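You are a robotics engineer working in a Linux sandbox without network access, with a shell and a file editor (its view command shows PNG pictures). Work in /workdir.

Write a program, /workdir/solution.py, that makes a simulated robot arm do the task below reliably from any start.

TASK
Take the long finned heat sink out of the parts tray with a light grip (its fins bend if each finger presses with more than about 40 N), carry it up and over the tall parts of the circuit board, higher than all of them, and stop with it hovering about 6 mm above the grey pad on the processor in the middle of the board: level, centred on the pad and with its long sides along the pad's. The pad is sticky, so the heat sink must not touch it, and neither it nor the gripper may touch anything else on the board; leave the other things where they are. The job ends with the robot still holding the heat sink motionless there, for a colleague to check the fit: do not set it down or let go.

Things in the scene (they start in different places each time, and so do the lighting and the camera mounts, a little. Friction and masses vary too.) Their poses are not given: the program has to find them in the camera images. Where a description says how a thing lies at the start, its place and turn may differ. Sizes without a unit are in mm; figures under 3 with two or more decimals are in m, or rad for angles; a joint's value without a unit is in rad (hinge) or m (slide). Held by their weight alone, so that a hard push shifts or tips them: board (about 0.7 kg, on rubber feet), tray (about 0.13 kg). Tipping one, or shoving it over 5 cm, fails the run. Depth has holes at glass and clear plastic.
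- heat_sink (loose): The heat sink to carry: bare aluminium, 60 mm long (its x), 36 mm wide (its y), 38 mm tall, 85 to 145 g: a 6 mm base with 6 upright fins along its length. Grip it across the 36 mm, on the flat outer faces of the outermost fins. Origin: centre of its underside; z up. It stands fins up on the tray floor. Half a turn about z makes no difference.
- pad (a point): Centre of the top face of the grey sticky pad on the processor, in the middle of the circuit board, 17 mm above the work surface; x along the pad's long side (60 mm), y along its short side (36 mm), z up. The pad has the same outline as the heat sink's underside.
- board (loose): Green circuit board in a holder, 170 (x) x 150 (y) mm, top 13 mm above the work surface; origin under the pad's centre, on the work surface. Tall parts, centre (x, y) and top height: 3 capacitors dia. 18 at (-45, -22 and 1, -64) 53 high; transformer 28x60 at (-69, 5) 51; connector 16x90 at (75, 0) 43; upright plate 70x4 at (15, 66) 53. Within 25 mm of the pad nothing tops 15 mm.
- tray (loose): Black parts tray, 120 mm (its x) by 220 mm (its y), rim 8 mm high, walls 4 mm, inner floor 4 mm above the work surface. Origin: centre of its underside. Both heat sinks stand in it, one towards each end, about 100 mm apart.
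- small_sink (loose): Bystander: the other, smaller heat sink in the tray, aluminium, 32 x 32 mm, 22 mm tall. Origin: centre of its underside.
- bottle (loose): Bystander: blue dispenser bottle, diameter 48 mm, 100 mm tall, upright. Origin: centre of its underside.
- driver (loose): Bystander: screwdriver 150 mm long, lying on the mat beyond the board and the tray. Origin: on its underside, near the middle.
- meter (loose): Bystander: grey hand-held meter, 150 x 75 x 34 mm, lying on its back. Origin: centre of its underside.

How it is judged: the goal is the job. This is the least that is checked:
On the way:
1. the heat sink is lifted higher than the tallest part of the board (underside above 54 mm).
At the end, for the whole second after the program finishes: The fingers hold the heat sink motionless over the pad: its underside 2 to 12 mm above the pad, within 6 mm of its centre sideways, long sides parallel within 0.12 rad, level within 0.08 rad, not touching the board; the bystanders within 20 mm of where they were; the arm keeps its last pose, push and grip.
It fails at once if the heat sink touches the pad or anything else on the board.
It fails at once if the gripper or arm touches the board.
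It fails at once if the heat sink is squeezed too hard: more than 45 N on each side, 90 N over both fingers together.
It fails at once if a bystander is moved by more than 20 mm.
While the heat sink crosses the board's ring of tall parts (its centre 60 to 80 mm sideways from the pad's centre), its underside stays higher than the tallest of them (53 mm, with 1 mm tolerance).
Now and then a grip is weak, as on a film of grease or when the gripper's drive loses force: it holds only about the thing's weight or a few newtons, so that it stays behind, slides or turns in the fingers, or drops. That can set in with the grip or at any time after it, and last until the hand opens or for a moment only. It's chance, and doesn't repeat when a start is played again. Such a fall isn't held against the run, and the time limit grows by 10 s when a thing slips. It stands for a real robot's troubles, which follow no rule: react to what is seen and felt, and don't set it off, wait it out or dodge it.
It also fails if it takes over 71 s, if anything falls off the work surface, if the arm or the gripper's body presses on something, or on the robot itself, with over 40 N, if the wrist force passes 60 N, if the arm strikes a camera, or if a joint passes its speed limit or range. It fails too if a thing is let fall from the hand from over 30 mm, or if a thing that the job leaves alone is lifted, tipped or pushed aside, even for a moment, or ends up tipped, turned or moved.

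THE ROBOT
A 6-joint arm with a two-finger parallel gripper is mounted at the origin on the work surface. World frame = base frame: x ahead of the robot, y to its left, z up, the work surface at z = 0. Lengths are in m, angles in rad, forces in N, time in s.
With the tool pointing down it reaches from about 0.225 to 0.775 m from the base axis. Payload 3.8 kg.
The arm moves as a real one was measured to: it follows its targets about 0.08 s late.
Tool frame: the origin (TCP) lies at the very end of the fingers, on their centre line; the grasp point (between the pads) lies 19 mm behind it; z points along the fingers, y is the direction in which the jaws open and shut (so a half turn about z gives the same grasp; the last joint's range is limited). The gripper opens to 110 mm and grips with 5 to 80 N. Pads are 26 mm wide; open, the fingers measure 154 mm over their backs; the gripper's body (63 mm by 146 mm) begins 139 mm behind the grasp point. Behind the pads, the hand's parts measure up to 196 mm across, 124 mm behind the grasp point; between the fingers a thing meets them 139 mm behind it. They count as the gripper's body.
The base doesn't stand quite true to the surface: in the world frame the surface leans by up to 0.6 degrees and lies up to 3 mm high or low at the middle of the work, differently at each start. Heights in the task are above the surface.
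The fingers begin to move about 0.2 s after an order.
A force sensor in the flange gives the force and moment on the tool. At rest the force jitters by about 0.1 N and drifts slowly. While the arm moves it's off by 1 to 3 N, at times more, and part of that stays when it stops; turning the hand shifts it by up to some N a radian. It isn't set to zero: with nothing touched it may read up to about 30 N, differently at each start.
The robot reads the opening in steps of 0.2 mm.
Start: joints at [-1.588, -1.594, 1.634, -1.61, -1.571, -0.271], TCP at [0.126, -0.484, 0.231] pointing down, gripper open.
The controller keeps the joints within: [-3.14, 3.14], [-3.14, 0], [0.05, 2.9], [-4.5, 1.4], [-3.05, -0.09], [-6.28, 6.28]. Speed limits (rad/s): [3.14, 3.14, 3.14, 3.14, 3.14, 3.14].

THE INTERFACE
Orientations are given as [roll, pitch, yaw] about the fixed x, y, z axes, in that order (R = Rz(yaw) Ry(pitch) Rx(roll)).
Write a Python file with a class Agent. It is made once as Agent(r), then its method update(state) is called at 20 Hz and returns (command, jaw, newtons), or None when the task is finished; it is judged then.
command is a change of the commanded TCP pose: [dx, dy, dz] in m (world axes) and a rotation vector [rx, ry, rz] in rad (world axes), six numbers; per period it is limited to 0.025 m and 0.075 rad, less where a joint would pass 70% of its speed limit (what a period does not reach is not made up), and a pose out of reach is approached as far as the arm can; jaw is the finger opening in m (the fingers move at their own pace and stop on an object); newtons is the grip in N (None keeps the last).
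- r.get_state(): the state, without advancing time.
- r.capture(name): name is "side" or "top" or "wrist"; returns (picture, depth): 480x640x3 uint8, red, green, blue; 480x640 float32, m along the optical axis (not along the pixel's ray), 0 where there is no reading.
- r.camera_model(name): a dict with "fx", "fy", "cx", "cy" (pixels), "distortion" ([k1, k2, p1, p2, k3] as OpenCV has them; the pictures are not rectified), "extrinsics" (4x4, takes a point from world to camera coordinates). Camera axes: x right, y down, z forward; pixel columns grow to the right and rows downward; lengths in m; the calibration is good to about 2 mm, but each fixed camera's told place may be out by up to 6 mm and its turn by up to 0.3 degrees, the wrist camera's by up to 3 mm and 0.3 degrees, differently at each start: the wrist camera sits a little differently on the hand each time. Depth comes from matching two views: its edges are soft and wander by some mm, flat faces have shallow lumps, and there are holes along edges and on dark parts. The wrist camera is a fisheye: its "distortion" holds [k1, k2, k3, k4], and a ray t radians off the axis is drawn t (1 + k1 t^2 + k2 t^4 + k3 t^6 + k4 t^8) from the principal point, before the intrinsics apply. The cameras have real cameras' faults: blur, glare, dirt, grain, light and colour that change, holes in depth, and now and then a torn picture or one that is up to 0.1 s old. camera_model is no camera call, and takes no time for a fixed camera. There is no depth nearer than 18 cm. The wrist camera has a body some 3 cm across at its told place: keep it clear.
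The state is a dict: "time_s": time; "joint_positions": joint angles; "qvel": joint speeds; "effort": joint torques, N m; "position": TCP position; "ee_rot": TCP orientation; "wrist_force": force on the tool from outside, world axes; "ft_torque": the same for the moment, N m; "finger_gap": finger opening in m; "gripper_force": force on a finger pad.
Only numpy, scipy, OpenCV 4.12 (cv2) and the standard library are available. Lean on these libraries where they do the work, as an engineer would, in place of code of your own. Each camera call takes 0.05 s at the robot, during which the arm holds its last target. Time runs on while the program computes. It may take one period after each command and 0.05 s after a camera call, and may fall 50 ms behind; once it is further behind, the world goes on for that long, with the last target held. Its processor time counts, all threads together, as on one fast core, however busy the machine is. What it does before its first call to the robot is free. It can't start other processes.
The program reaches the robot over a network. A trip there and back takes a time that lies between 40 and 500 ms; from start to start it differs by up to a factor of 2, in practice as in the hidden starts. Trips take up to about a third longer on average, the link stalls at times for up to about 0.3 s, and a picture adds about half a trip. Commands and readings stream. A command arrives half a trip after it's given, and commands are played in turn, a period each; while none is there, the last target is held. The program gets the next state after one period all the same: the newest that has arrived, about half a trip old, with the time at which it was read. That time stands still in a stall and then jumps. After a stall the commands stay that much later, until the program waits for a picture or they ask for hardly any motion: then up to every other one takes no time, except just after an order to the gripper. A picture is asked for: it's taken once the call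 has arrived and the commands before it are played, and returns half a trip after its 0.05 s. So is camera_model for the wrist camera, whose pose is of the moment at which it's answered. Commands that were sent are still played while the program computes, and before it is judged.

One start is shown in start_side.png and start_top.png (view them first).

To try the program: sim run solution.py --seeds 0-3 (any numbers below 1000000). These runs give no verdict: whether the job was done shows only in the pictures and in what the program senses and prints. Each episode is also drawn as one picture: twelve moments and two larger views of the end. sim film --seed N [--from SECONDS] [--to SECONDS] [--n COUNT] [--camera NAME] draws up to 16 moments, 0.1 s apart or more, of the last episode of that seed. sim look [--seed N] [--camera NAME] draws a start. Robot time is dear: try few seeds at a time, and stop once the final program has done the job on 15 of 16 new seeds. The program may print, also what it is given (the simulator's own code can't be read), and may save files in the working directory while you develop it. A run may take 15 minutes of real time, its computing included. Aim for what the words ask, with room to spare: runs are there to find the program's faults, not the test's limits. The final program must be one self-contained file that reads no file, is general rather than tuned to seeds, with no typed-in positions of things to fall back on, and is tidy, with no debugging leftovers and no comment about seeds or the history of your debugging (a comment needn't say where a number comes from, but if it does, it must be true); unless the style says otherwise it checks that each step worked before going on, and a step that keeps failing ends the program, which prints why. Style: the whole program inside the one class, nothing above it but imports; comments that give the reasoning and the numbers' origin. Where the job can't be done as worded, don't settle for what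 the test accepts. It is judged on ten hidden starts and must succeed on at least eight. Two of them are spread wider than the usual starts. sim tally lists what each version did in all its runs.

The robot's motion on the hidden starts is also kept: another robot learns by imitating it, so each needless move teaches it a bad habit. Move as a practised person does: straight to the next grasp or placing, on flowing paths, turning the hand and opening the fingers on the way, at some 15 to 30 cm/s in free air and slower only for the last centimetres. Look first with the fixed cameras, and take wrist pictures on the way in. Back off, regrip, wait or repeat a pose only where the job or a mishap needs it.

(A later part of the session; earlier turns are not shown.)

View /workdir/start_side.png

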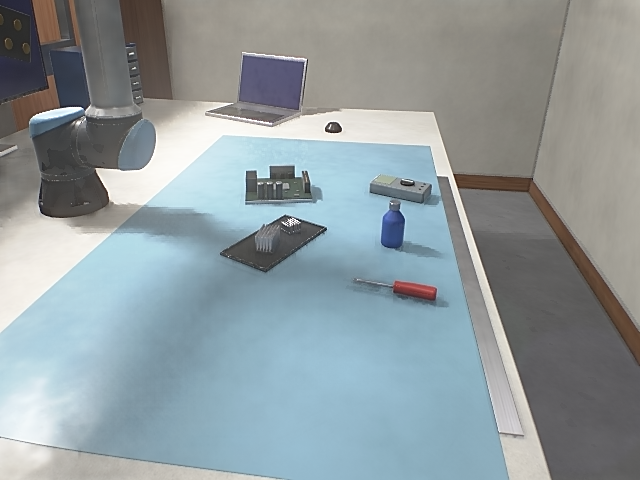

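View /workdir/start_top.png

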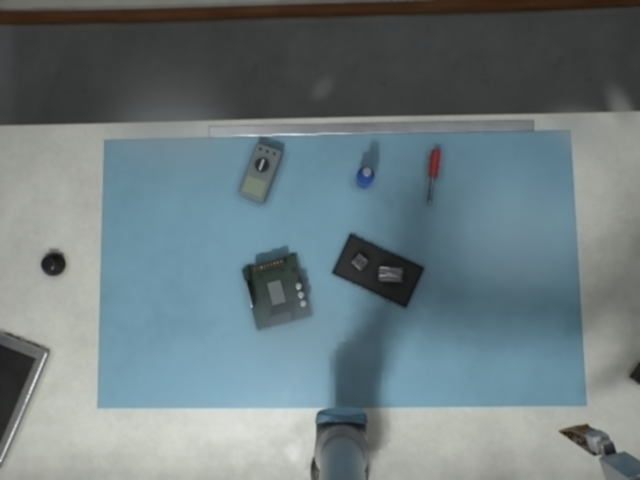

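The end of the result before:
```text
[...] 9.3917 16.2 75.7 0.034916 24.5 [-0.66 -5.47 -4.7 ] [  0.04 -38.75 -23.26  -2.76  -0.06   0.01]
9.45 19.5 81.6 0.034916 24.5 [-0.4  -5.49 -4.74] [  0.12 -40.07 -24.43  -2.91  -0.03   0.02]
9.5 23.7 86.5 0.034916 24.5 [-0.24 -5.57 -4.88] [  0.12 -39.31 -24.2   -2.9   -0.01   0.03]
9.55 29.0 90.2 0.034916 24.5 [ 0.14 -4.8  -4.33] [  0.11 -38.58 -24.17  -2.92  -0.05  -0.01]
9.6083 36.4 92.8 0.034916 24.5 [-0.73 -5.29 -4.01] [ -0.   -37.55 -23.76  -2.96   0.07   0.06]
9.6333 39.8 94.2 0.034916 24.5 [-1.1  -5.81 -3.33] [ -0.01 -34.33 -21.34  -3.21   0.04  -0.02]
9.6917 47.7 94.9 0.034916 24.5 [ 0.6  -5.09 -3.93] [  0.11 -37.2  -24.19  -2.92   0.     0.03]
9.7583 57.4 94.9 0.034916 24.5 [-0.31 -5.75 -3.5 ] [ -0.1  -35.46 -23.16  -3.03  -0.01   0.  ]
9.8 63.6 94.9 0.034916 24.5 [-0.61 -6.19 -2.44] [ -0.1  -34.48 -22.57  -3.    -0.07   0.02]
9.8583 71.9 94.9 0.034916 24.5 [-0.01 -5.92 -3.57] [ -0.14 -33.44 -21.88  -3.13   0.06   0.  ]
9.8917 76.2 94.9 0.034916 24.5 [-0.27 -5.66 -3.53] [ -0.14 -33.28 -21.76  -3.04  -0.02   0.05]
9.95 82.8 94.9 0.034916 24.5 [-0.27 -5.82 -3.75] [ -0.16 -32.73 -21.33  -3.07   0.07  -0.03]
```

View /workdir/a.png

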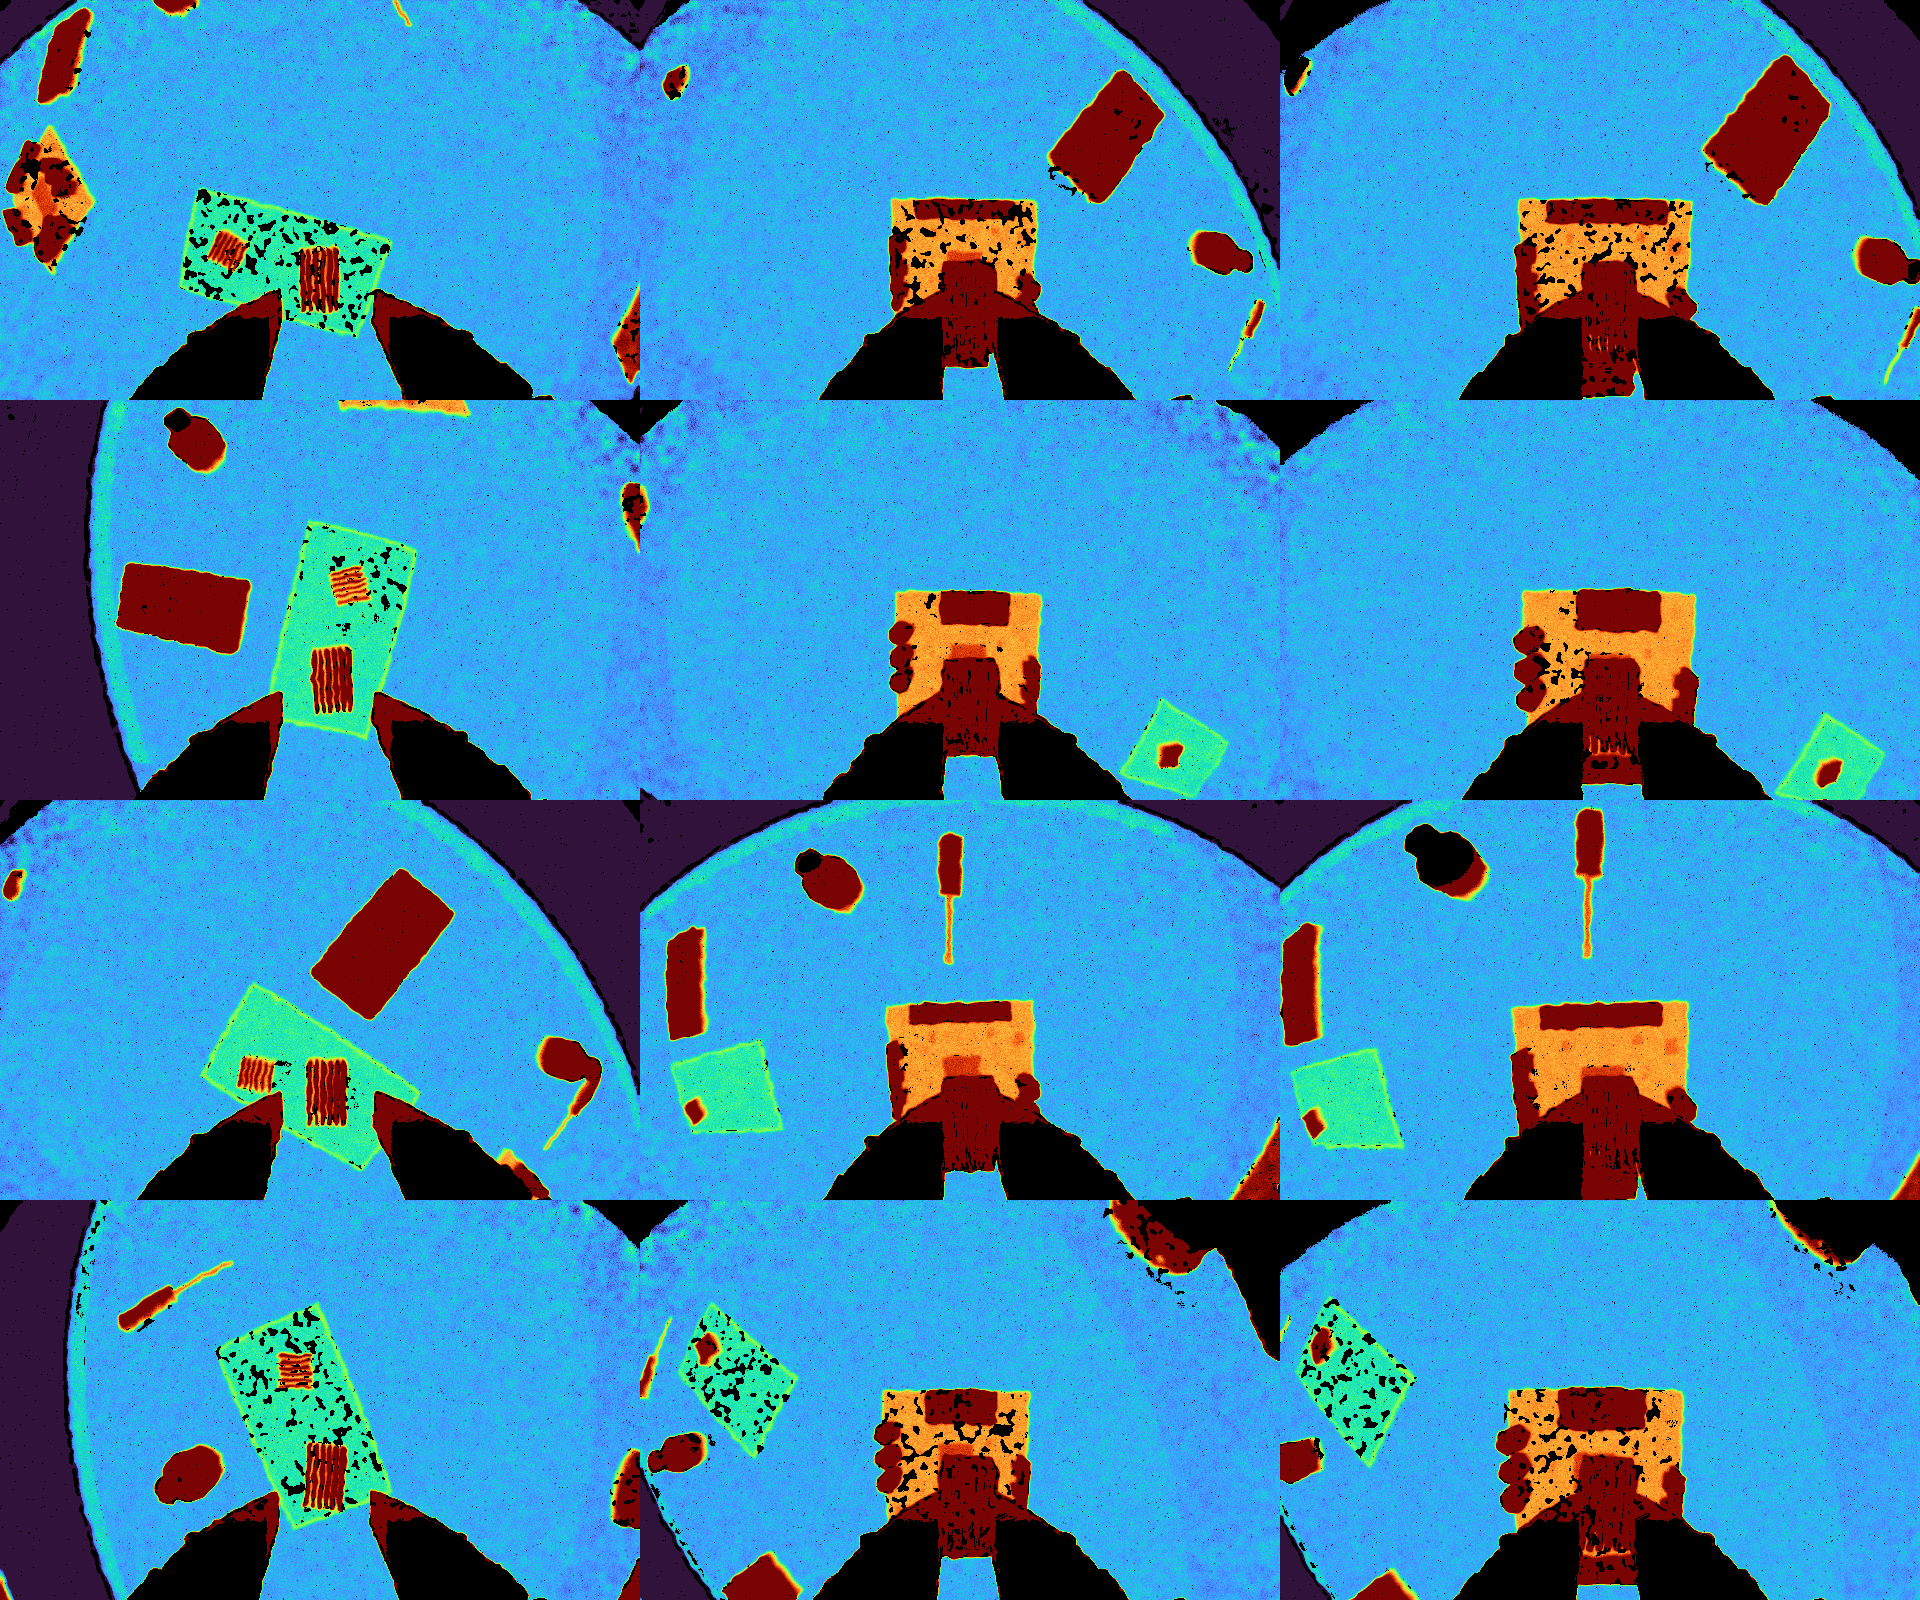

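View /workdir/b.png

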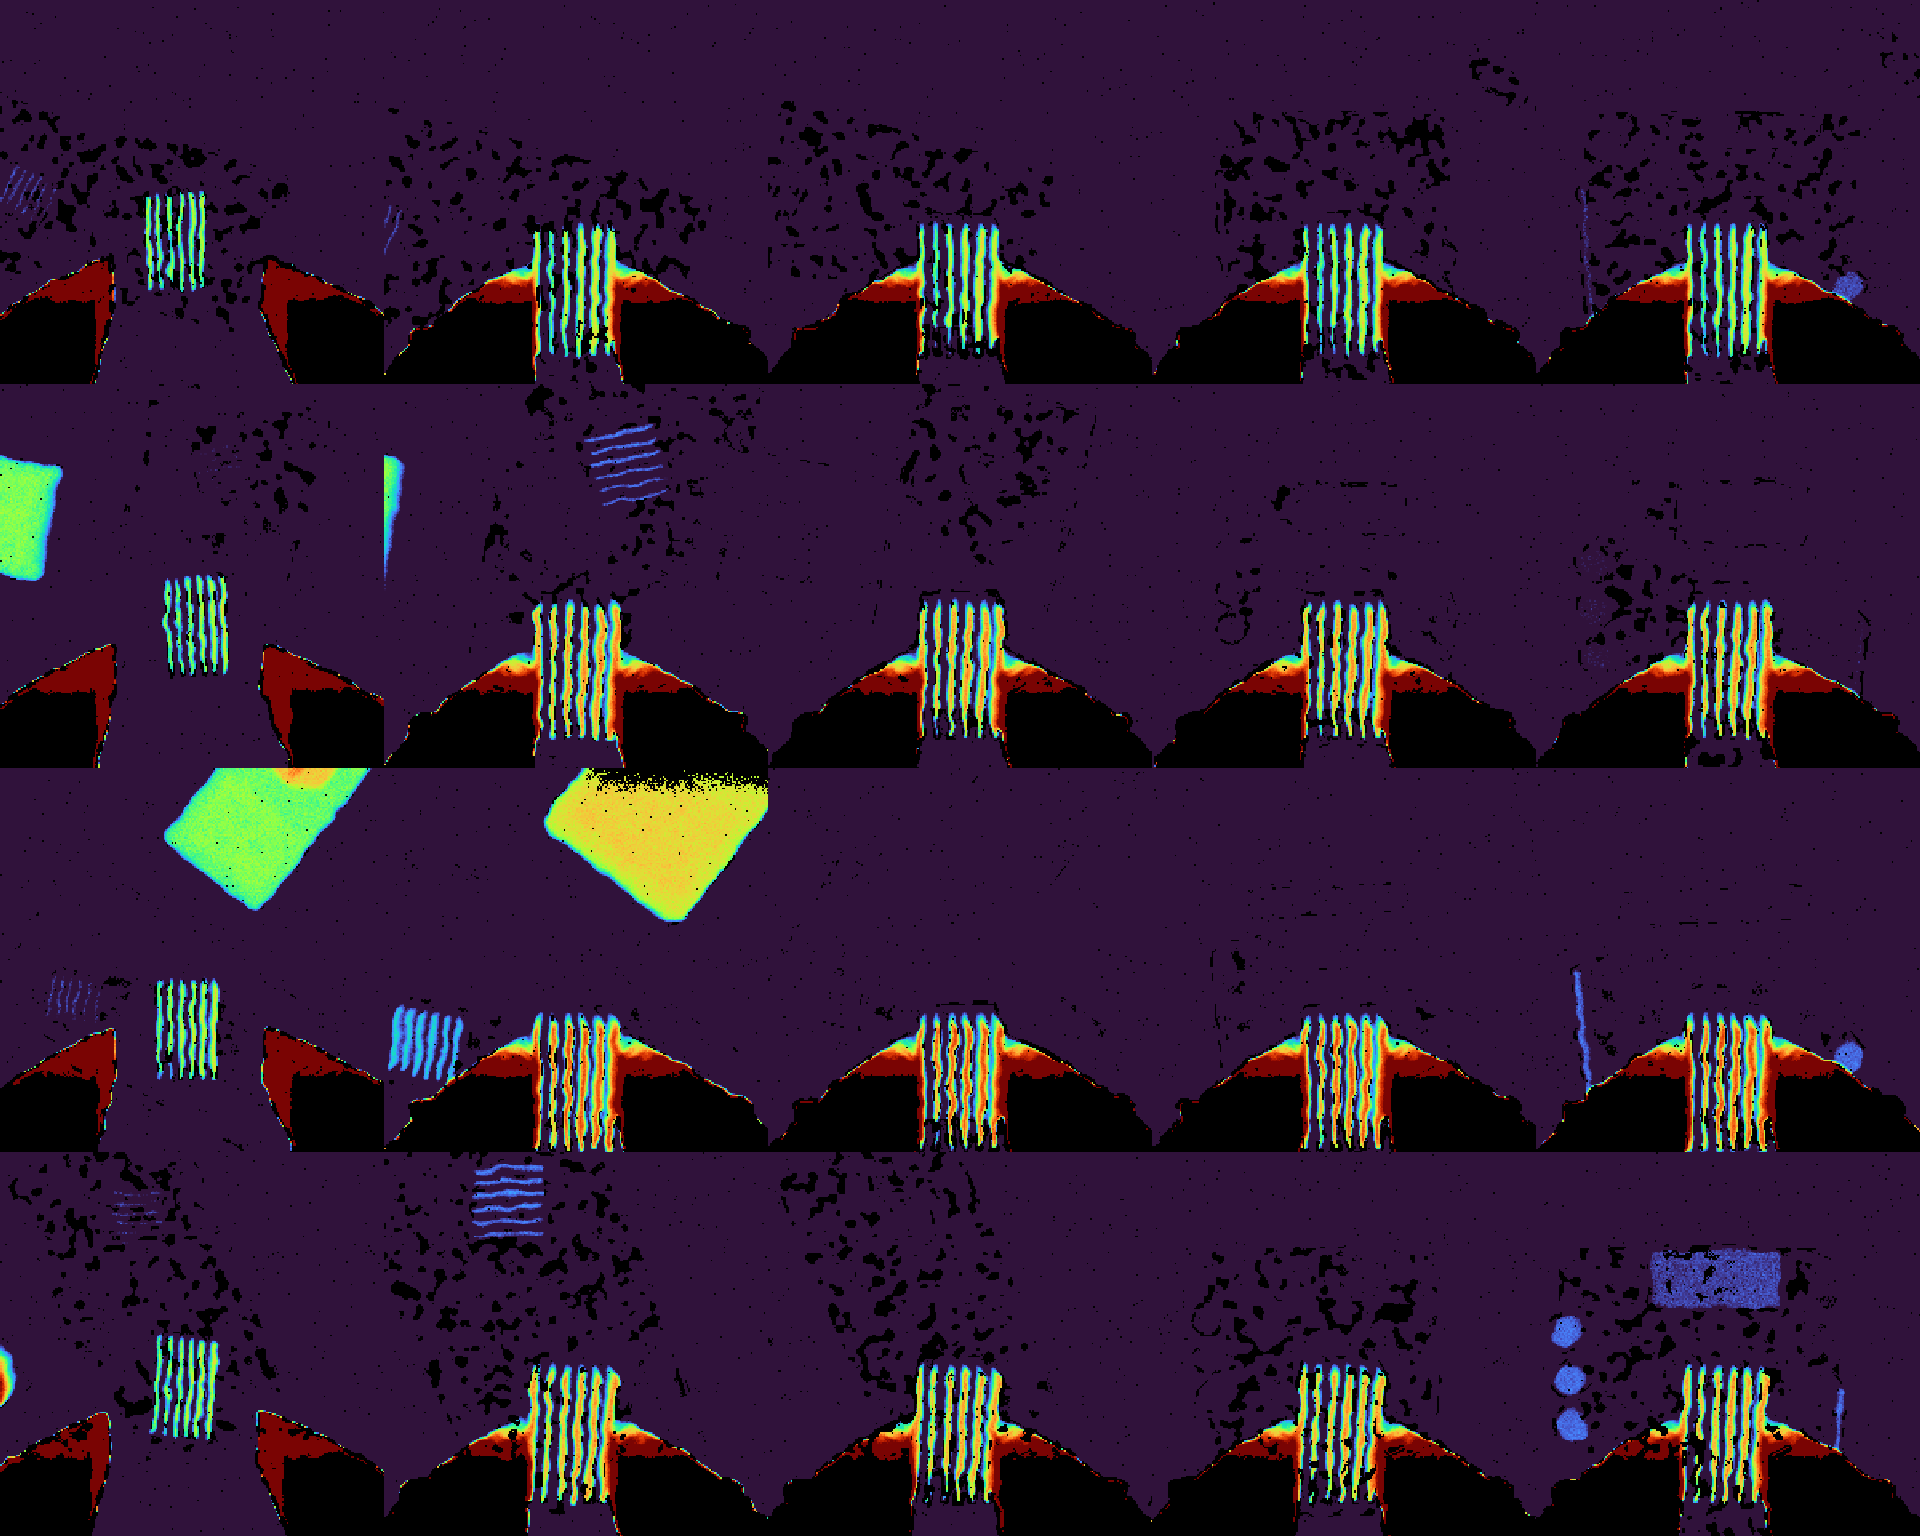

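```bash
cd /workdir; cat > solution.py <<'E'
import cv2
import numpy as np
from scipy import ndimage, optimize
from scipy.spatial.transform import Rotation


class Agent:
    """Takes the long heat sink from the tray and holds it just above the pad.

    The top camera finds sink and board roughly. A wrist picture on the way in
    fixes the grasp; another above the pad shows the held sink and the board
    together, so the camera mount's error cancels out of the last move. All
    measuring is done on depth, as bare aluminium changes its look with the light.

    The job is a generator that yields one command a period. Poses are 4x4
    matrices in m. The "hand" frame is the tool frame turned half about its x, so
    that its z points up as the sink's and the pad's do.
    """

    # From the task's description.
    PERIOD = 0.05
    SINK_LENGTH, SINK_WIDTH, SINK_HEIGHT = 0.060, 0.036, 0.038
    PAD_HEIGHT = 0.017
    HOVER = 0.006
    # Reliefs as boxes (x, y, length, width, top) in mm: the board, its pad, three
    # capacitors (squares of their area), transformer, connector and plate.
    BOARD = ((0, 0, 170, 150, 13), (0, 0, 60, 36, 17),
             (-45, -64, 16, 16, 53), (-22, -64, 16, 16, 53), (1, -64, 16, 16, 53),
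             (-69, 5, 28, 60, 51), (75, 0, 16, 90, 43), (15, 66, 70, 4, 53))
    SINK = ((0, 0, 60, 36, 38),)

    GRIP = 25.0         # N: well under the fins' 40 N, ample for a weight of 1.4 N
    JAW_OPEN = 0.062    # 13 mm of room each side, yet clear of the small sink
    JAW_SHUT = 0.024    # under the sink's width, so that losing it shows in the gap
    TIP_HEIGHT = 0.008  # finger tips over the sink's underside: deep, but above the rim
    LOOK_GAP = 0.040    # finger tips over the sink's top for the picture on the way in
    CLEARANCE = 0.025   # over the tallest thing on the way
    SPEED, NEAR_SPEED, TURN_SPEED = 0.28, 0.10, 1.1  # peaks, in m/s and rad/s
    TRIES = 4           # for any one step

    # The top camera's height map covers the arm's reach ahead of the base, in
    # cells about as large as that camera's pixels.
    CELL = 0.003
    MAP_CORNER = np.array([0.12, -0.66])
    MAP_SHAPE = (250, 440)
    FLIP = np.diag([1.0, -1.0, -1.0, 1.0])  # between the tool and hand frames

    def __init__(self, r):
        cv2.setNumThreads(1)  # the time of all threads is counted
        self.r = r
        self.board_templates = self.templates(self.BOARD, 0.114, 360)
        self.sink_templates = self.templates(self.SINK, 0.048, 180)
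        self.board_relief = self.relief(self.BOARD, 0.130, 0.001, 0.0)
        self.rays = {}
        self.script = self.job()

    def update(self, state):
        self.state = state
        try:
            return next(self.script), self.jaw, self.GRIP
        except StopIteration:
            return None
        except RuntimeError as reason:
            print(f"Giving up: {reason}.")
            return None

    # ------------------------------------------------------------------ the job

    def job(self):
        self.hand = self.hand_pose(self.state)  # the pose last commanded
        self.jaw = self.state["finger_gap"]
        self.models = {name: self.r.camera_model(name) for name in ("top", "wrist")}
        self.mount = np.linalg.inv(self.models["wrist"]["extrinsics"] @ self.hand)
        sink, self.pad = self.survey()
        sink = tray_spot = yield from self.approach(sink, 0.04)
        for _ in range(self.TRIES):
            yield from self.grasp(sink)
            if (yield from self.present()):
                return
            if self.holding():
                print("The grip is not sound: putting the heat sink back to grip it afresh.")
                sink = yield from self.put_back(tray_spot)
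            if self.lost_at is not None:
                print("The heat sink has left the fingers: looking for it.")
                sink = yield from self.find_again(tray_spot[2, 3])
        raise RuntimeError("the heat sink keeps slipping in the fingers")

    def approach(self, rough, radius):
        """Flies to above the sink, setting the fingers on the way, and measures it."""
        self.jaw = self.JAW_OPEN
        above = self.least_turn(rough) @ self.pose([0, 0, self.SINK_HEIGHT + self.LOOK_GAP])
        above[2, 3] = max(above[2, 3], self.safe_height(above))
        yield from self.travel(above)
        return (yield from self.measure(
            lambda cloud: self.resting_sink(cloud, rough[:2, 3], radius),
            "no heat sink is seen standing fins up under the hand"))

    def grasp(self, sink):
        self.held = self.pose([0, 0, -self.TIP_HEIGHT])  # the sink in the hand frame
        self.lost_at = None
        yield from self.descend(self.hand_for(sink))
        for _ in range(self.TRIES):
            self.jaw = self.JAW_SHUT
            if (yield from self.until(self.firm)):
                return
            print("The fingers do not press as they should: gripping again.")
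            yield from self.release()
        raise RuntimeError("the fingers get no firm grip on the heat sink")

    def present(self):
        """Carries the sink to its hover over the pad. False if the grip fails."""
        if not (yield from self.carry(self.pad)):
            return False
        for _ in range(self.TRIES):
            before = self.held
            self.held, self.pad = yield from self.measure(
                self.sink_and_pad, "the held heat sink and the board are not both seen")
            if not self.firm() or self.slipped(before):
                return False
            goal = self.hand_for(self.pad @ self.pose([0, 0, self.HOVER]))
            error = self.difference(goal @ self.held, self.hand @ self.held)
            # A third or less of what the task allows, and above the measuring noise.
            if (np.hypot(*error[:2]) < 0.002 and abs(error[2]) < 0.0012
                    and np.linalg.norm(error[3:]) < 0.025):
                print(f"Holding the heat sink {(self.HOVER + error[2]) * 1e3:.1f} mm above "
                      f"the pad, {np.hypot(*error[:2]) * 1e3:.1f} mm from its centre.")
                return True
            if not (yield from self.descend(goal, self.firm)):
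                return False
        raise RuntimeError("the heat sink does not settle over the pad")

    def carry(self, place, guard=None):
        """Takes the held sink up, clear of all on the way, and over to above a place."""
        above = place.copy()
        above[2, 3] = self.safe_height(place)
        return (yield from self.travel(self.hand_for(above), guard or self.firm))

    def put_back(self, spot):
        """Stands the sink where it came from; a weak grip may last until the hand opens."""
        if (yield from self.carry(spot, self.holding)):
            # It may have slid further. Aiming 1 mm high keeps it from being pressed down.
            self.held = yield from self.measure(self.held_sink, "the held heat sink is not seen")
            goal = self.hand_for(spot @ self.pose([0, 0, 0.001]))
            if (yield from self.descend(goal, self.holding)):
                yield from self.release()
        return spot

    def find_again(self, floor):
        """Looks for the sink around the place below where the fingers lost it."""
        x, y = self.lost_at[:2, 3]
        return (yield from self.approach(self.pose([x, y, floor], self.yaw(self.lost_at)), 0.15))

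    def release(self):
        self.jaw = self.JAW_OPEN
        if not (yield from self.until(lambda: self.state["finger_gap"] > self.JAW_OPEN - 0.005)):
            raise RuntimeError("the fingers do not open")

    def holding(self):
        """Whether the sink keeps the fingers apart; notes where that ended."""
        there = abs(self.state["finger_gap"] - self.SINK_WIDTH) < 0.005
        if there:
            self.lost_at = None
        elif self.lost_at is None:
            self.lost_at = self.hand_pose(self.state)
        return there

    def firm(self):
        return self.holding() and self.state["gripper_force"] > self.GRIP / 2

    def slipped(self, before):
        """Whether the sink has sunk or tilted in the fingers by more than measuring noise."""
        change = self.difference(before, self.held)
        return abs(change[2]) > 0.0025 or abs(change[4]) > 0.06

    # ------------------------------------------------------------------- motion

    def hand_for(self, place):
        """The hand pose that brings the held sink to a place."""
        return self.least_turn(place) @ np.linalg.inv(self.held)

    def least_turn(self, place):
        """The place or its half turn, whichever the hand is nearer to."""
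        return place if place[:3, 0] @ self.hand[:3, 0] >= 0 else place @ self.pose([0, 0, 0], np.pi)

    def safe_height(self, goal):
        """A height clear of the board's 53 mm parts and of anything taller on the way."""
        way = np.linspace(self.hand[:2, 3], goal[:2, 3], 40)
        # 70 mm is the fingers' half span at JAW_OPEN, with room for the map's error.
        near = np.linalg.norm(self.tall[:, None, :2] - way, axis=2).min(axis=1) < 0.070
        surface = self.pad[2, 3] - self.PAD_HEIGHT
        return surface + self.tall[near, 2].max(initial=0.053) + self.CLEARANCE

    def travel(self, goal, guard=None):
        """A move through free air. Any rise leads, and rounds off into the crossing."""
        change = self.difference(self.hand, goal)
        across = self.profile(max(np.linalg.norm(change[:3]) / self.SPEED,
                                  np.linalg.norm(change[3:]) / self.TURN_SPEED), 0.55)
        upright = across
        if change[2] > 0.005:
            upright = self.profile(change[2] / self.SPEED, 0.45)
            across = np.r_[np.zeros(len(upright) // 2), across]
        return (yield from self.play(change, across, upright, guard))

    def descend(self, goal, guard=None):
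        """The last centimetres: lines up during the first part of the way down."""
        change = self.difference(self.hand, goal)
        across = self.profile(max(np.hypot(*change[:2]) / self.NEAR_SPEED,
                                  np.linalg.norm(change[3:]) / self.TURN_SPEED), 0.25)
        upright = self.profile(abs(change[2]) / self.NEAR_SPEED, 0.35)
        upright = np.r_[np.zeros(max(0, len(across) - 2 * len(upright) // 3)), upright]
        return (yield from self.play(change, across, upright, guard))

    def profile(self, seconds_at_peak, ramp):
        """Each period's share of a move: a steady speed, eased in and out."""
        steady = np.ones(int(np.ceil(max(seconds_at_peak, ramp) / self.PERIOD)))
        shares = np.convolve(steady, np.hanning(round(ramp / self.PERIOD) + 2)[1:-1])
        return shares / shares.sum()

    def play(self, change, across, upright, guard):
        """Streams a move. If the guard fails, brakes within 0.2 s and returns False."""
        steps = np.zeros((max(len(across), len(upright)), 6))
        steps[:len(across)] = np.outer(across, change * [1, 1, 0, 1, 1, 1])
        steps[:len(upright), 2] = upright * change[2]
        for step in steps:
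            if guard and not guard():
                for share in (0.8, 0.6, 0.4, 0.2):
                    yield self.command(step * share)
                return False
            yield self.command(step)
        return True

    def command(self, step):
        self.hand[:3, 3] += step[:3]
        self.hand[:3, :3] = Rotation.from_rotvec(step[3:]).as_matrix() @ self.hand[:3, :3]
        return step

    def until(self, done):
        """Holds still until done, at most 1.6 s: the slowest trip, a stall and the fingers."""
        for _ in range(round(1.6 / self.PERIOD)):
            yield np.zeros(6)
            if done():
                return True
        return False

    # --------------------------------------------------------------- top camera

    def survey(self):
        """Rough poses of sink and pad, by matching their reliefs to a height map."""
        to_world = np.linalg.inv(self.models["top"]["extrinsics"])
        for _ in range(self.TRIES):
            cloud = self.transform(to_world, self.capture("top"))
            cells = np.rint((cloud[:, :2] - self.MAP_CORNER) / self.CELL).astype(int)
            inside = ((cells >= 0) & (cells < self.MAP_SHAPE)).all(axis=1)
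            # Leave out the floor beyond the bench, and the robot's own hand and arm.
            inside &= (cloud[:, 2] > -0.03) & (cloud[:, 2] < 0.15)
            inside &= np.linalg.norm(cloud[:, :2] - self.hand[:2, 3], axis=1) > 0.15
            cloud, cells = cloud[inside], np.ravel_multi_index(cells[inside].T, self.MAP_SHAPE)
            surface = self.fit_plane(cloud[::7], (0.02, 0.01, 0.007))
            total, count = (
                ndimage.gaussian_filter(
                    np.bincount(cells, w, np.prod(self.MAP_SHAPE)).reshape(self.MAP_SHAPE), 0.8)
                for w in (self.above(surface, cloud), np.ones(len(cloud))))
            heights = (total / (count + 1e-3)).astype(np.float32)
            xy = self.MAP_CORNER + np.moveaxis(np.indices(self.MAP_SHAPE), 0, -1) * self.CELL
            self.tall = np.dstack([xy, heights])[heights > 0.065]  # taller than the board

            board_misfit, board_xy, board_yaw = self.match(heights, self.board_templates)
            # The transformer is much like the sink in size, so blank the board first.
            on_board = (xy - board_xy) @ self.pose([0, 0, 0], board_yaw)[:2, :2]
            heights[(np.abs(on_board) < (0.092, 0.082)).all(axis=2)] = 0
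            sink_misfit, sink_xy, sink_yaw = self.match(heights, self.sink_templates)
            if max(board_misfit, sink_misfit) < 0.35:  # 0 is a perfect match, bare mat gives 1
                return (self.pose([*sink_xy, surface @ [*sink_xy, 1] + 0.004], sink_yaw),
                        self.pose([*board_xy, surface @ [*board_xy, 1] + self.PAD_HEIGHT], board_yaw))
        raise RuntimeError("the top camera does not show both the board and the heat sink")

    def match(self, heights, templates):
        """Misfit, centre and yaw of the template that fits a height map best."""
        found = []
        for yaw, template in templates:
            misfit, _, corner, _ = cv2.minMaxLoc(cv2.matchTemplate(heights, template, cv2.TM_SQDIFF))
            centre = self.MAP_CORNER + (np.array(corner[::-1]) + len(template) // 2) * self.CELL
            found.append((misfit / np.sum(template ** 2), centre, yaw))
        return min(found, key=lambda fit: fit[0])

    def templates(self, boxes, radius, degrees):
        """A relief at every 4 degrees of yaw, softened as the camera's depth is."""
        return [(yaw, ndimage.gaussian_filter(self.relief(boxes, radius, self.CELL, yaw), 1))
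                for yaw in np.radians(np.arange(0, degrees, 4))]

    @staticmethod
    def relief(boxes, radius, cell, yaw):
        """Square height map, centred on the origin, of boxes turned by a yaw."""
        n = round(radius / cell)
        u, v = np.mgrid[-n:n + 1, -n:n + 1] * (cell * 1e3)
        x, y = u * np.cos(yaw) + v * np.sin(yaw), v * np.cos(yaw) - u * np.sin(yaw)
        heights = np.zeros(x.shape, np.float32)
        for cx, cy, length, width, top in boxes:
            heights[(abs(x - cx) <= length / 2) & (abs(y - cy) <= width / 2)] = top / 1e3
        return heights

    # ------------------------------------------------------------- wrist camera

    def measure(self, fit, complaint):
        """Takes wrist pictures until fit makes sense of one's points (world frame)."""
        for _ in range(self.TRIES):
            for _ in range(3):  # the arm lags 0.08 s and a picture may be 0.1 s old
                yield np.zeros(6)
            points = self.capture("wrist")
            self.state = self.r.get_state()
            if np.abs(self.state["qvel"]).max() > 0.03:
                continue  # a reading from before the stop is not the picture's pose
            self.hand = self.hand_pose(self.state)
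            result = fit(self.transform(self.hand @ self.mount, points))
            if result is not None:
                return result
        raise RuntimeError(complaint)

    def surface(self, cloud):
        """The mat's plane around the hand; the last bands shut out the 4 mm tray floor."""
        cloud = cloud[::7]
        near = np.linalg.norm(cloud[:, :2] - self.hand[:2, 3], axis=1) < 0.3
        return self.fit_plane(cloud[near & (abs(cloud[:, 2]) < 0.012)],
                              (0.008, 0.004, 0.0025, 0.002, 0.0015))

    def resting_sink(self, cloud, near, radius):
        """Pose of the sink standing within a radius of a place, or None."""
        surface = self.surface(cloud)
        reach = radius + self.SINK_LENGTH
        cloud = cloud[(np.abs(cloud[:, :2] - near) < reach).all(axis=1)]
        cloud = cloud[cloud[:, 2] < self.hand[2, 3] - 0.010]  # not the fingers
        high = cloud[self.above(surface, cloud) > 0.030]      # the small sink ends at 26 mm
        # Group them on a 2 mm grid, closing the grooves between the fins and
        # dropping the thin trails of points that depth leaves behind edges.
        cells = tuple(((high[:, :2] - near + reach) / 0.002).astype(int).T)
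        grid = np.zeros((int(reach / 0.001) + 2,) * 2, bool)
        grid[cells] = True
        grid = ndimage.binary_opening(ndimage.binary_closing(grid, np.ones((4, 4))), np.ones((6, 6)))
        labels, count = ndimage.label(ndimage.binary_dilation(grid, iterations=2))
        for label in range(1, count + 1):
            sink = self.sink_from(high[labels[cells] == label], cloud)
            if sink is not None:
                return sink
        return None

    def sink_from(self, group, cloud):
        """The sink's pose if a group of points is the top of its fins, else None."""
        top = self.fin_plane(group)
        if top is None:
            return None
        local = self.transform(np.linalg.inv(top), group)
        tips = local[abs(local[:, 2]) < 0.006]
        # The tightest rectangle round the tips gives the yaw.
        turns = [self.pose([0, 0, 0], yaw) for yaw in np.radians(np.arange(180))]
        outlines = [(turn, *self.extent(tips @ turn[:3, :2])) for turn in turns]
        turn, centre, size = min((o for o in outlines if o[2][0] >= o[2][1]),
                                 key=lambda o: o[2].prod())
        if np.abs(size - (self.SINK_LENGTH, self.SINK_WIDTH)).max() > 0.007:
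            return None
        top = top @ turn @ self.pose([*centre, 0])
        # Fins up, the camera sees down into the grooves; a flat face has none.
        local = self.transform(np.linalg.inv(top), cloud)
        if np.mean(local[(np.abs(local[:, :2]) < (0.024, 0.012)).all(axis=1), 2] < -0.004) < 0.1:
            return None
        if top[2, 2] > np.cos(0.05):  # so small a tilt is noise: it stands flat
            top = self.pose(top[:3, 3], self.yaw(top))
        return top @ self.pose([0, 0, -self.SINK_HEIGHT])

    def held_sink(self, cloud):
        """The sink's pose in the hand frame, or None. The jaws fix its roll and yaw."""
        if not self.holding():
            return self.held
        cloud = self.transform(np.linalg.inv(self.hand), cloud)
        cloud = cloud[(np.abs(cloud - (0, 0, 0.018)) < (0.050, 0.026, 0.032)).all(axis=1)]
        # The middle fins are clear of the fingers even with the mount's 3 mm error.
        middle = abs(cloud[:, 1]) < 0.012
        top = self.fin_plane(cloud[middle])
        if top is None:
            return None
        top = self.pose(top[:3, 3], pitch=np.arcsin(top[0, 2]))
        local = self.transform(np.linalg.inv(top), cloud)
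        tips = abs(local[:, 2]) < 0.006
        # Its sides show at the camera's end, beyond the 26 mm wide pads.
        end = tips & (cloud[:, 0] < -0.018)
        if end.sum() < 30:
            end = tips & middle
        x, length = self.extent(local[tips & middle, 0])
        y, _ = self.extent(local[end, 1])
        if abs(length - self.SINK_LENGTH) > 0.007:
            return None
        return top @ self.pose([x, y, -self.SINK_HEIGHT])

    def fin_plane(self, points):
        """A frame whose xy plane lies on the fins' tips, or None."""
        # Six fins in 36 mm: an 8 mm cell always holds a tip, as its highest point.
        points = points[np.argsort(-points[:, 2])]
        cells = np.floor(points[:, :2] / 0.008) @ (1000, 1)
        _, first, count = np.unique(cells, return_index=True, return_counts=True)
        tips = points[first[count >= 15]]
        if len(tips) < 10:
            return None
        centre = np.median(tips, axis=0)
        plane = np.zeros(3)
        for loss in ("soft_l1", "cauchy"):  # cells at the rim may miss the tips
            plane = optimize.least_squares(self.above, plane, args=((tips - centre) * 1e3,),
                                           loss=loss, f_scale=0.7).x
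        return self.pose(centre + (0, 0, plane[2] / 1e3), pitch=-np.arctan(plane[0]),
                         roll=np.arctan(plane[1] / np.hypot(1, plane[0])))

    def pad_pose(self, cloud):
        """The pad's pose, or None. The sink hides most of it, so fit the whole board."""
        surface = self.surface(cloud)
        cloud = cloud[np.linalg.norm(cloud[:, :2] - self.pad[:2, 3], axis=1) < 0.125][::2]
        heights = self.above(surface, cloud)
        # Leave out hand and sink, and the trails of points below their edges.
        local = self.transform(np.linalg.inv(self.hand), cloud)
        keep = (heights < 0.057) & ~(np.abs(local[:, :2]) < (0.040, 0.045)).all(axis=1)
        cloud, heights = cloud[keep], heights[keep]
        if len(cloud) < 1000:
            return None

        def misfit(fit, relief):  # in mm; the relief has 1 mm cells
            xy = (cloud[:, :2] - fit[:2]) @ self.pose([0, 0, 0], fit[2])[:2, :2]
            model = ndimage.map_coordinates(relief, xy.T * 1e3 + len(relief) // 2, float, order=1)
            return (model - heights) * 1e3

        fit = np.r_[self.pad[:2, 3], self.yaw(self.pad)]
        for blur in (6.0, 1.5):  # soft edges pull from afar, sharp ones place it
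            relief = ndimage.gaussian_filter(self.board_relief, blur)
            result = optimize.least_squares(misfit, fit, args=(relief,), loss="soft_l1", f_scale=blur,
                                            x_scale=(1, 1, 12), ftol=1e-4, max_nfev=20)
            fit = result.x
        if np.mean(np.abs(result.fun[heights > 0.008]) < 0.004 * 1e3) < 0.5:
            return None
        return self.pose([*fit[:2], surface @ [*fit[:2], 1] + self.PAD_HEIGHT], fit[2])

    def sink_and_pad(self, cloud):
        if not self.holding():
            return self.held, self.pad
        held, pad = self.held_sink(cloud), self.pad_pose(cloud)
        return None if held is None or pad is None else (held, pad)

    # ----------------------------------------------------------------- geometry

    def capture(self, name):
        """A camera's depth picture as points in that camera's frame."""
        depth = self.r.capture(name)[1]
        if name not in self.rays:
            model = self.models[name]
            matrix = np.array([[model["fx"], 0, model["cx"]], [0, model["fy"], model["cy"]], [0, 0, 1]])
            pixels = np.dstack(np.indices(depth.shape, np.float32)[::-1]).reshape(-1, 1, 2)
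            lens = cv2.fisheye if name == "wrist" else cv2
            xy = lens.undistortPoints(pixels, matrix, np.asarray(model["distortion"]))[:, 0]
            self.rays[name] = np.c_[xy, np.ones(len(xy))]
        rays, depth = self.rays[name], depth.ravel()
        good = (depth > 0) & (np.hypot(rays[:, 0], rays[:, 1]) < 1.2)  # not the fisheye's rim
        return rays[good] * depth[good, None]

    def fit_plane(self, points, bands):
        """The plane z = a x + b y + c through most points, refitted in narrowing bands."""
        plane = np.array([0, 0, np.median(points[:, 2]) if len(points) else 0.0])
        for band in bands:
            on = points[np.abs(self.above(plane, points)) < band]
            plane = np.linalg.lstsq(np.c_[on[:, :2], np.ones(len(on))], on[:, 2], rcond=None)[0]
        return plane

    @staticmethod
    def above(plane, points):
        return points[:, 2] - points[:, :2] @ plane[:2] - plane[2]

    @staticmethod
    def extent(values):
        """Middle and size of an even spread; the outer 2% each side may be strays."""
        low, high = np.percentile(values, (2, 98), axis=0)
        return (low + high) / 2, (high - low) / 0.96

    def hand_pose(self, state):
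        roll, pitch, yaw = state["ee_rot"]
        return self.pose(state["position"], yaw, pitch, roll) @ self.FLIP

    @staticmethod
    def pose(position, yaw=0.0, pitch=0.0, roll=0.0):
        matrix = np.eye(4)
        matrix[:3, :3] = Rotation.from_euler("xyz", [roll, pitch, yaw]).as_matrix()
        matrix[:3, 3] = position
        return matrix

    @staticmethod
    def yaw(pose):
        return np.arctan2(pose[1, 0], pose[0, 0])

    @staticmethod
    def transform(pose, points):
        return points @ pose[:3, :3].T + pose[:3, 3]

    @staticmethod
    def difference(start, end):
        """Shift and rotation vector that take one pose to another."""
        turn = Rotation.from_matrix(end[:3, :3] @ start[:3, :3].T)
        return np.r_[end[:3, 3] - start[:3, 3], turn.as_rotvec()]
E
cat > off.py <<'E'
import pickle,glob,cv2,time,numpy as np
from solution import Agent
np.set_printoptions(precision=2,suppress=True,linewidth=160)
class Rb:
    def capture(s,n): return s.p
def draw(im,T,m,items,S=4,box=(200,375,255,405)):
    K=np.array([[m['fx'],0,m['cx']],[0,m['fy'],m['cy']],[0,0,1]])
    o=im[box[0]:box[1],box[2]:box[3],::-1].astype(float);o=(255*(o/np.percentile(o,99.5)).clip(0,1)**.6).astype(np.uint8)
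    o=cv2.resize(o,None,fx=S,fy=S,interpolation=cv2.INTER_CUBIC)
    for P,z,col in items:
        c=np.array([[-.03,-.018,z],[.03,-.018,z],[.03,.018,z],[-.03,.018,z]])
        q=Agent.transform(np.linalg.inv(T)@P,c);uv=cv2.fisheye.distortPoints((q[:,:2]/q[:,2:])[:,None].copy(),K,m['distortion'])[:,0]
        uv=(uv-[box[2],box[0]]+.5)*S-.5
        cv2.polylines(o,[np.rint(uv).astype(np.int32)],True,col,1)
    return o
if __name__=='__main__':
  rows=[]
  for f in sorted(glob.glob('d/q*.pkl')):
    D=pickle.load(open(f,'rb'));r=Rb();a=Agent(r);a.hand=a.hand_pose(D['st']);a.models={'top':D['top'][2],'wrist':D['wm']}
    a.mount=np.linalg.inv(D['wm']['extrinsics']@a.hand);r.p=D['top'][:2];t=time.process_time();sink,a.pad=a.survey();a.lost_at=None
    v=lambda P:None if P is None else a.difference(np.eye(4),P)*1e3
    print('coarse',v(sink),v(a.pad),time.process_time()-t,len(a.tall));row=[]
    for tag,im,d,st in D['pics']:
        t=time.process_time();r.p=(im,d);a.state=st;a.hand=a.hand_pose(st);T=a.hand@a.mount;c=a.transform(T,a.capture('wrist'))
        if tag=='pre':
            s=a.resting_sink(c,sink[:2,3],.04);print(tag,v(s),'floor',a.above(a.surface(c),s[None,:3,3])*1e3,time.process_time()-t);row.append(draw(im,T,D['wm'],[(s,.038,(0,0,255))],3))
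        elif tag=='at': print('expect',v(np.linalg.inv(a.hand)@a.least_turn(s)))
        elif tag in('closed','lift'): print(tag,v(a.held_sink(c)))
        else:
            h=a.held_sink(c);p=a.pad_pose(c);print(tag,v(h),v(p),time.process_time()-t)
            row.append(draw(im,T,D['wm'],[(a.hand@h,.038,(0,0,255)),(p,0,(0,255,0))],3))
    rows.append(np.vstack(row))
  cv2.imwrite('a.png',np.hstack(rows))
E
python3 off.py
```

View /workdir/a.png

```text
coarse [ 411.   -189.      4.29    0.      0.      0.  ] [558.   207.    18.52   0.     0.   628.32] 0.57051823 177
pre [ 411.27 -182.83   -3.43    0.      0.   3106.7 ] floor [-1.6] 0.14011202999999983
expect [  0.16  -6.18 -16.44  -0.01  -0.    34.92]
closed [ -0.04  -0.51 -14.7    0.    32.39   0.  ]
lift [ -4.41  -0.49 -14.68   0.    35.33   0.  ]
over [ -2.83  -0.57 -14.13   0.   102.58   0.  ] [553.04 205.91  17.87   0.     0.   621.52] 0.21976613
low [ -2.03  -0.53 -14.68   0.    58.95   0.  ] [553.8  205.87  17.86   0.     0.   627.54] 0.28206574999999967
coarse [ 648.    252.      4.03    0.      0.   1466.08] [ 525.   -147.     13.58    0.      0.     69.81] 0.7122832699999999 134
pre [ 638.39  251.34    0.44   66.98   86.01 1535.05] floor [-1.89] 0.1507094499999999
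expect [ -1.66   9.48 -12.56  97.1   17.28  70.27]
closed [-3.35  0.66 -8.82  0.   15.32  0.  ]
lift [-5.87  0.59 -8.93  0.   23.61  0.  ]
over [-3.85  0.59 -9.25  0.   15.22  0.  ] [ 521.8  -146.85   16.09    0.      0.     53.38] 0.22225459999999986
low [-3.61  0.62 -8.9   0.   10.96  0.  ] [ 521.81 -146.36   16.13    0.      0.     59.72] 0.2526835300000001
coarse [582.   126.     8.28   0.     0.   628.32] [ 567.   -213.     18.82    0.      0.      0.  ] 0.6950371500000001 141
pre [575.42 116.79   3.6  -84.57 -29.55 643.47] floor [-0.95] 0.13646838000000017
expect [10.73  3.59 -9.4  88.02  1.94 15.58]
closed None
lift [ 6.9   3.49 -6.39  0.   33.51  0.  ]
over [ 8.57  3.12 -6.48  0.   25.3   0.  ] [ 559.49 -212.55   19.73    0.      0.    -26.15] 0.2087279500000001
low [ 9.9   2.26 -6.49  0.   25.31  0.  ] [ 559.88 -213.1    19.93    0.      0.    -30.27] 0.24015138000000036
coarse [ 585.    -42.     -3.1     0.      0.   1535.89] [ 405.    171.     12.55    0.      0.   1047.2 ] 0.67990277 168
pre [ 583.58  -46.82    0.78   48.37   57.23 1483.  ] floor [-0.97] 0.1481807599999998
expect [ -4.87   1.25 -12.22  67.9    6.89 -52.24]
closed [ -9.63  -1.22 -13.69   0.   215.43   0.  ]
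lift [ -7.09  -0.91 -10.32   0.    49.27   0.  ]
over [-5.77 -0.99 -9.17  0.   10.97  0.  ] [ 412.1   161.62   19.89    0.      0.   1043.76] 0.2383409900000002
low [-5.02 -0.97 -9.37  0.    7.64  0.  ] [ 412.47  161.62   19.93    0.      0.   1041.02] 0.26375919000000003
```

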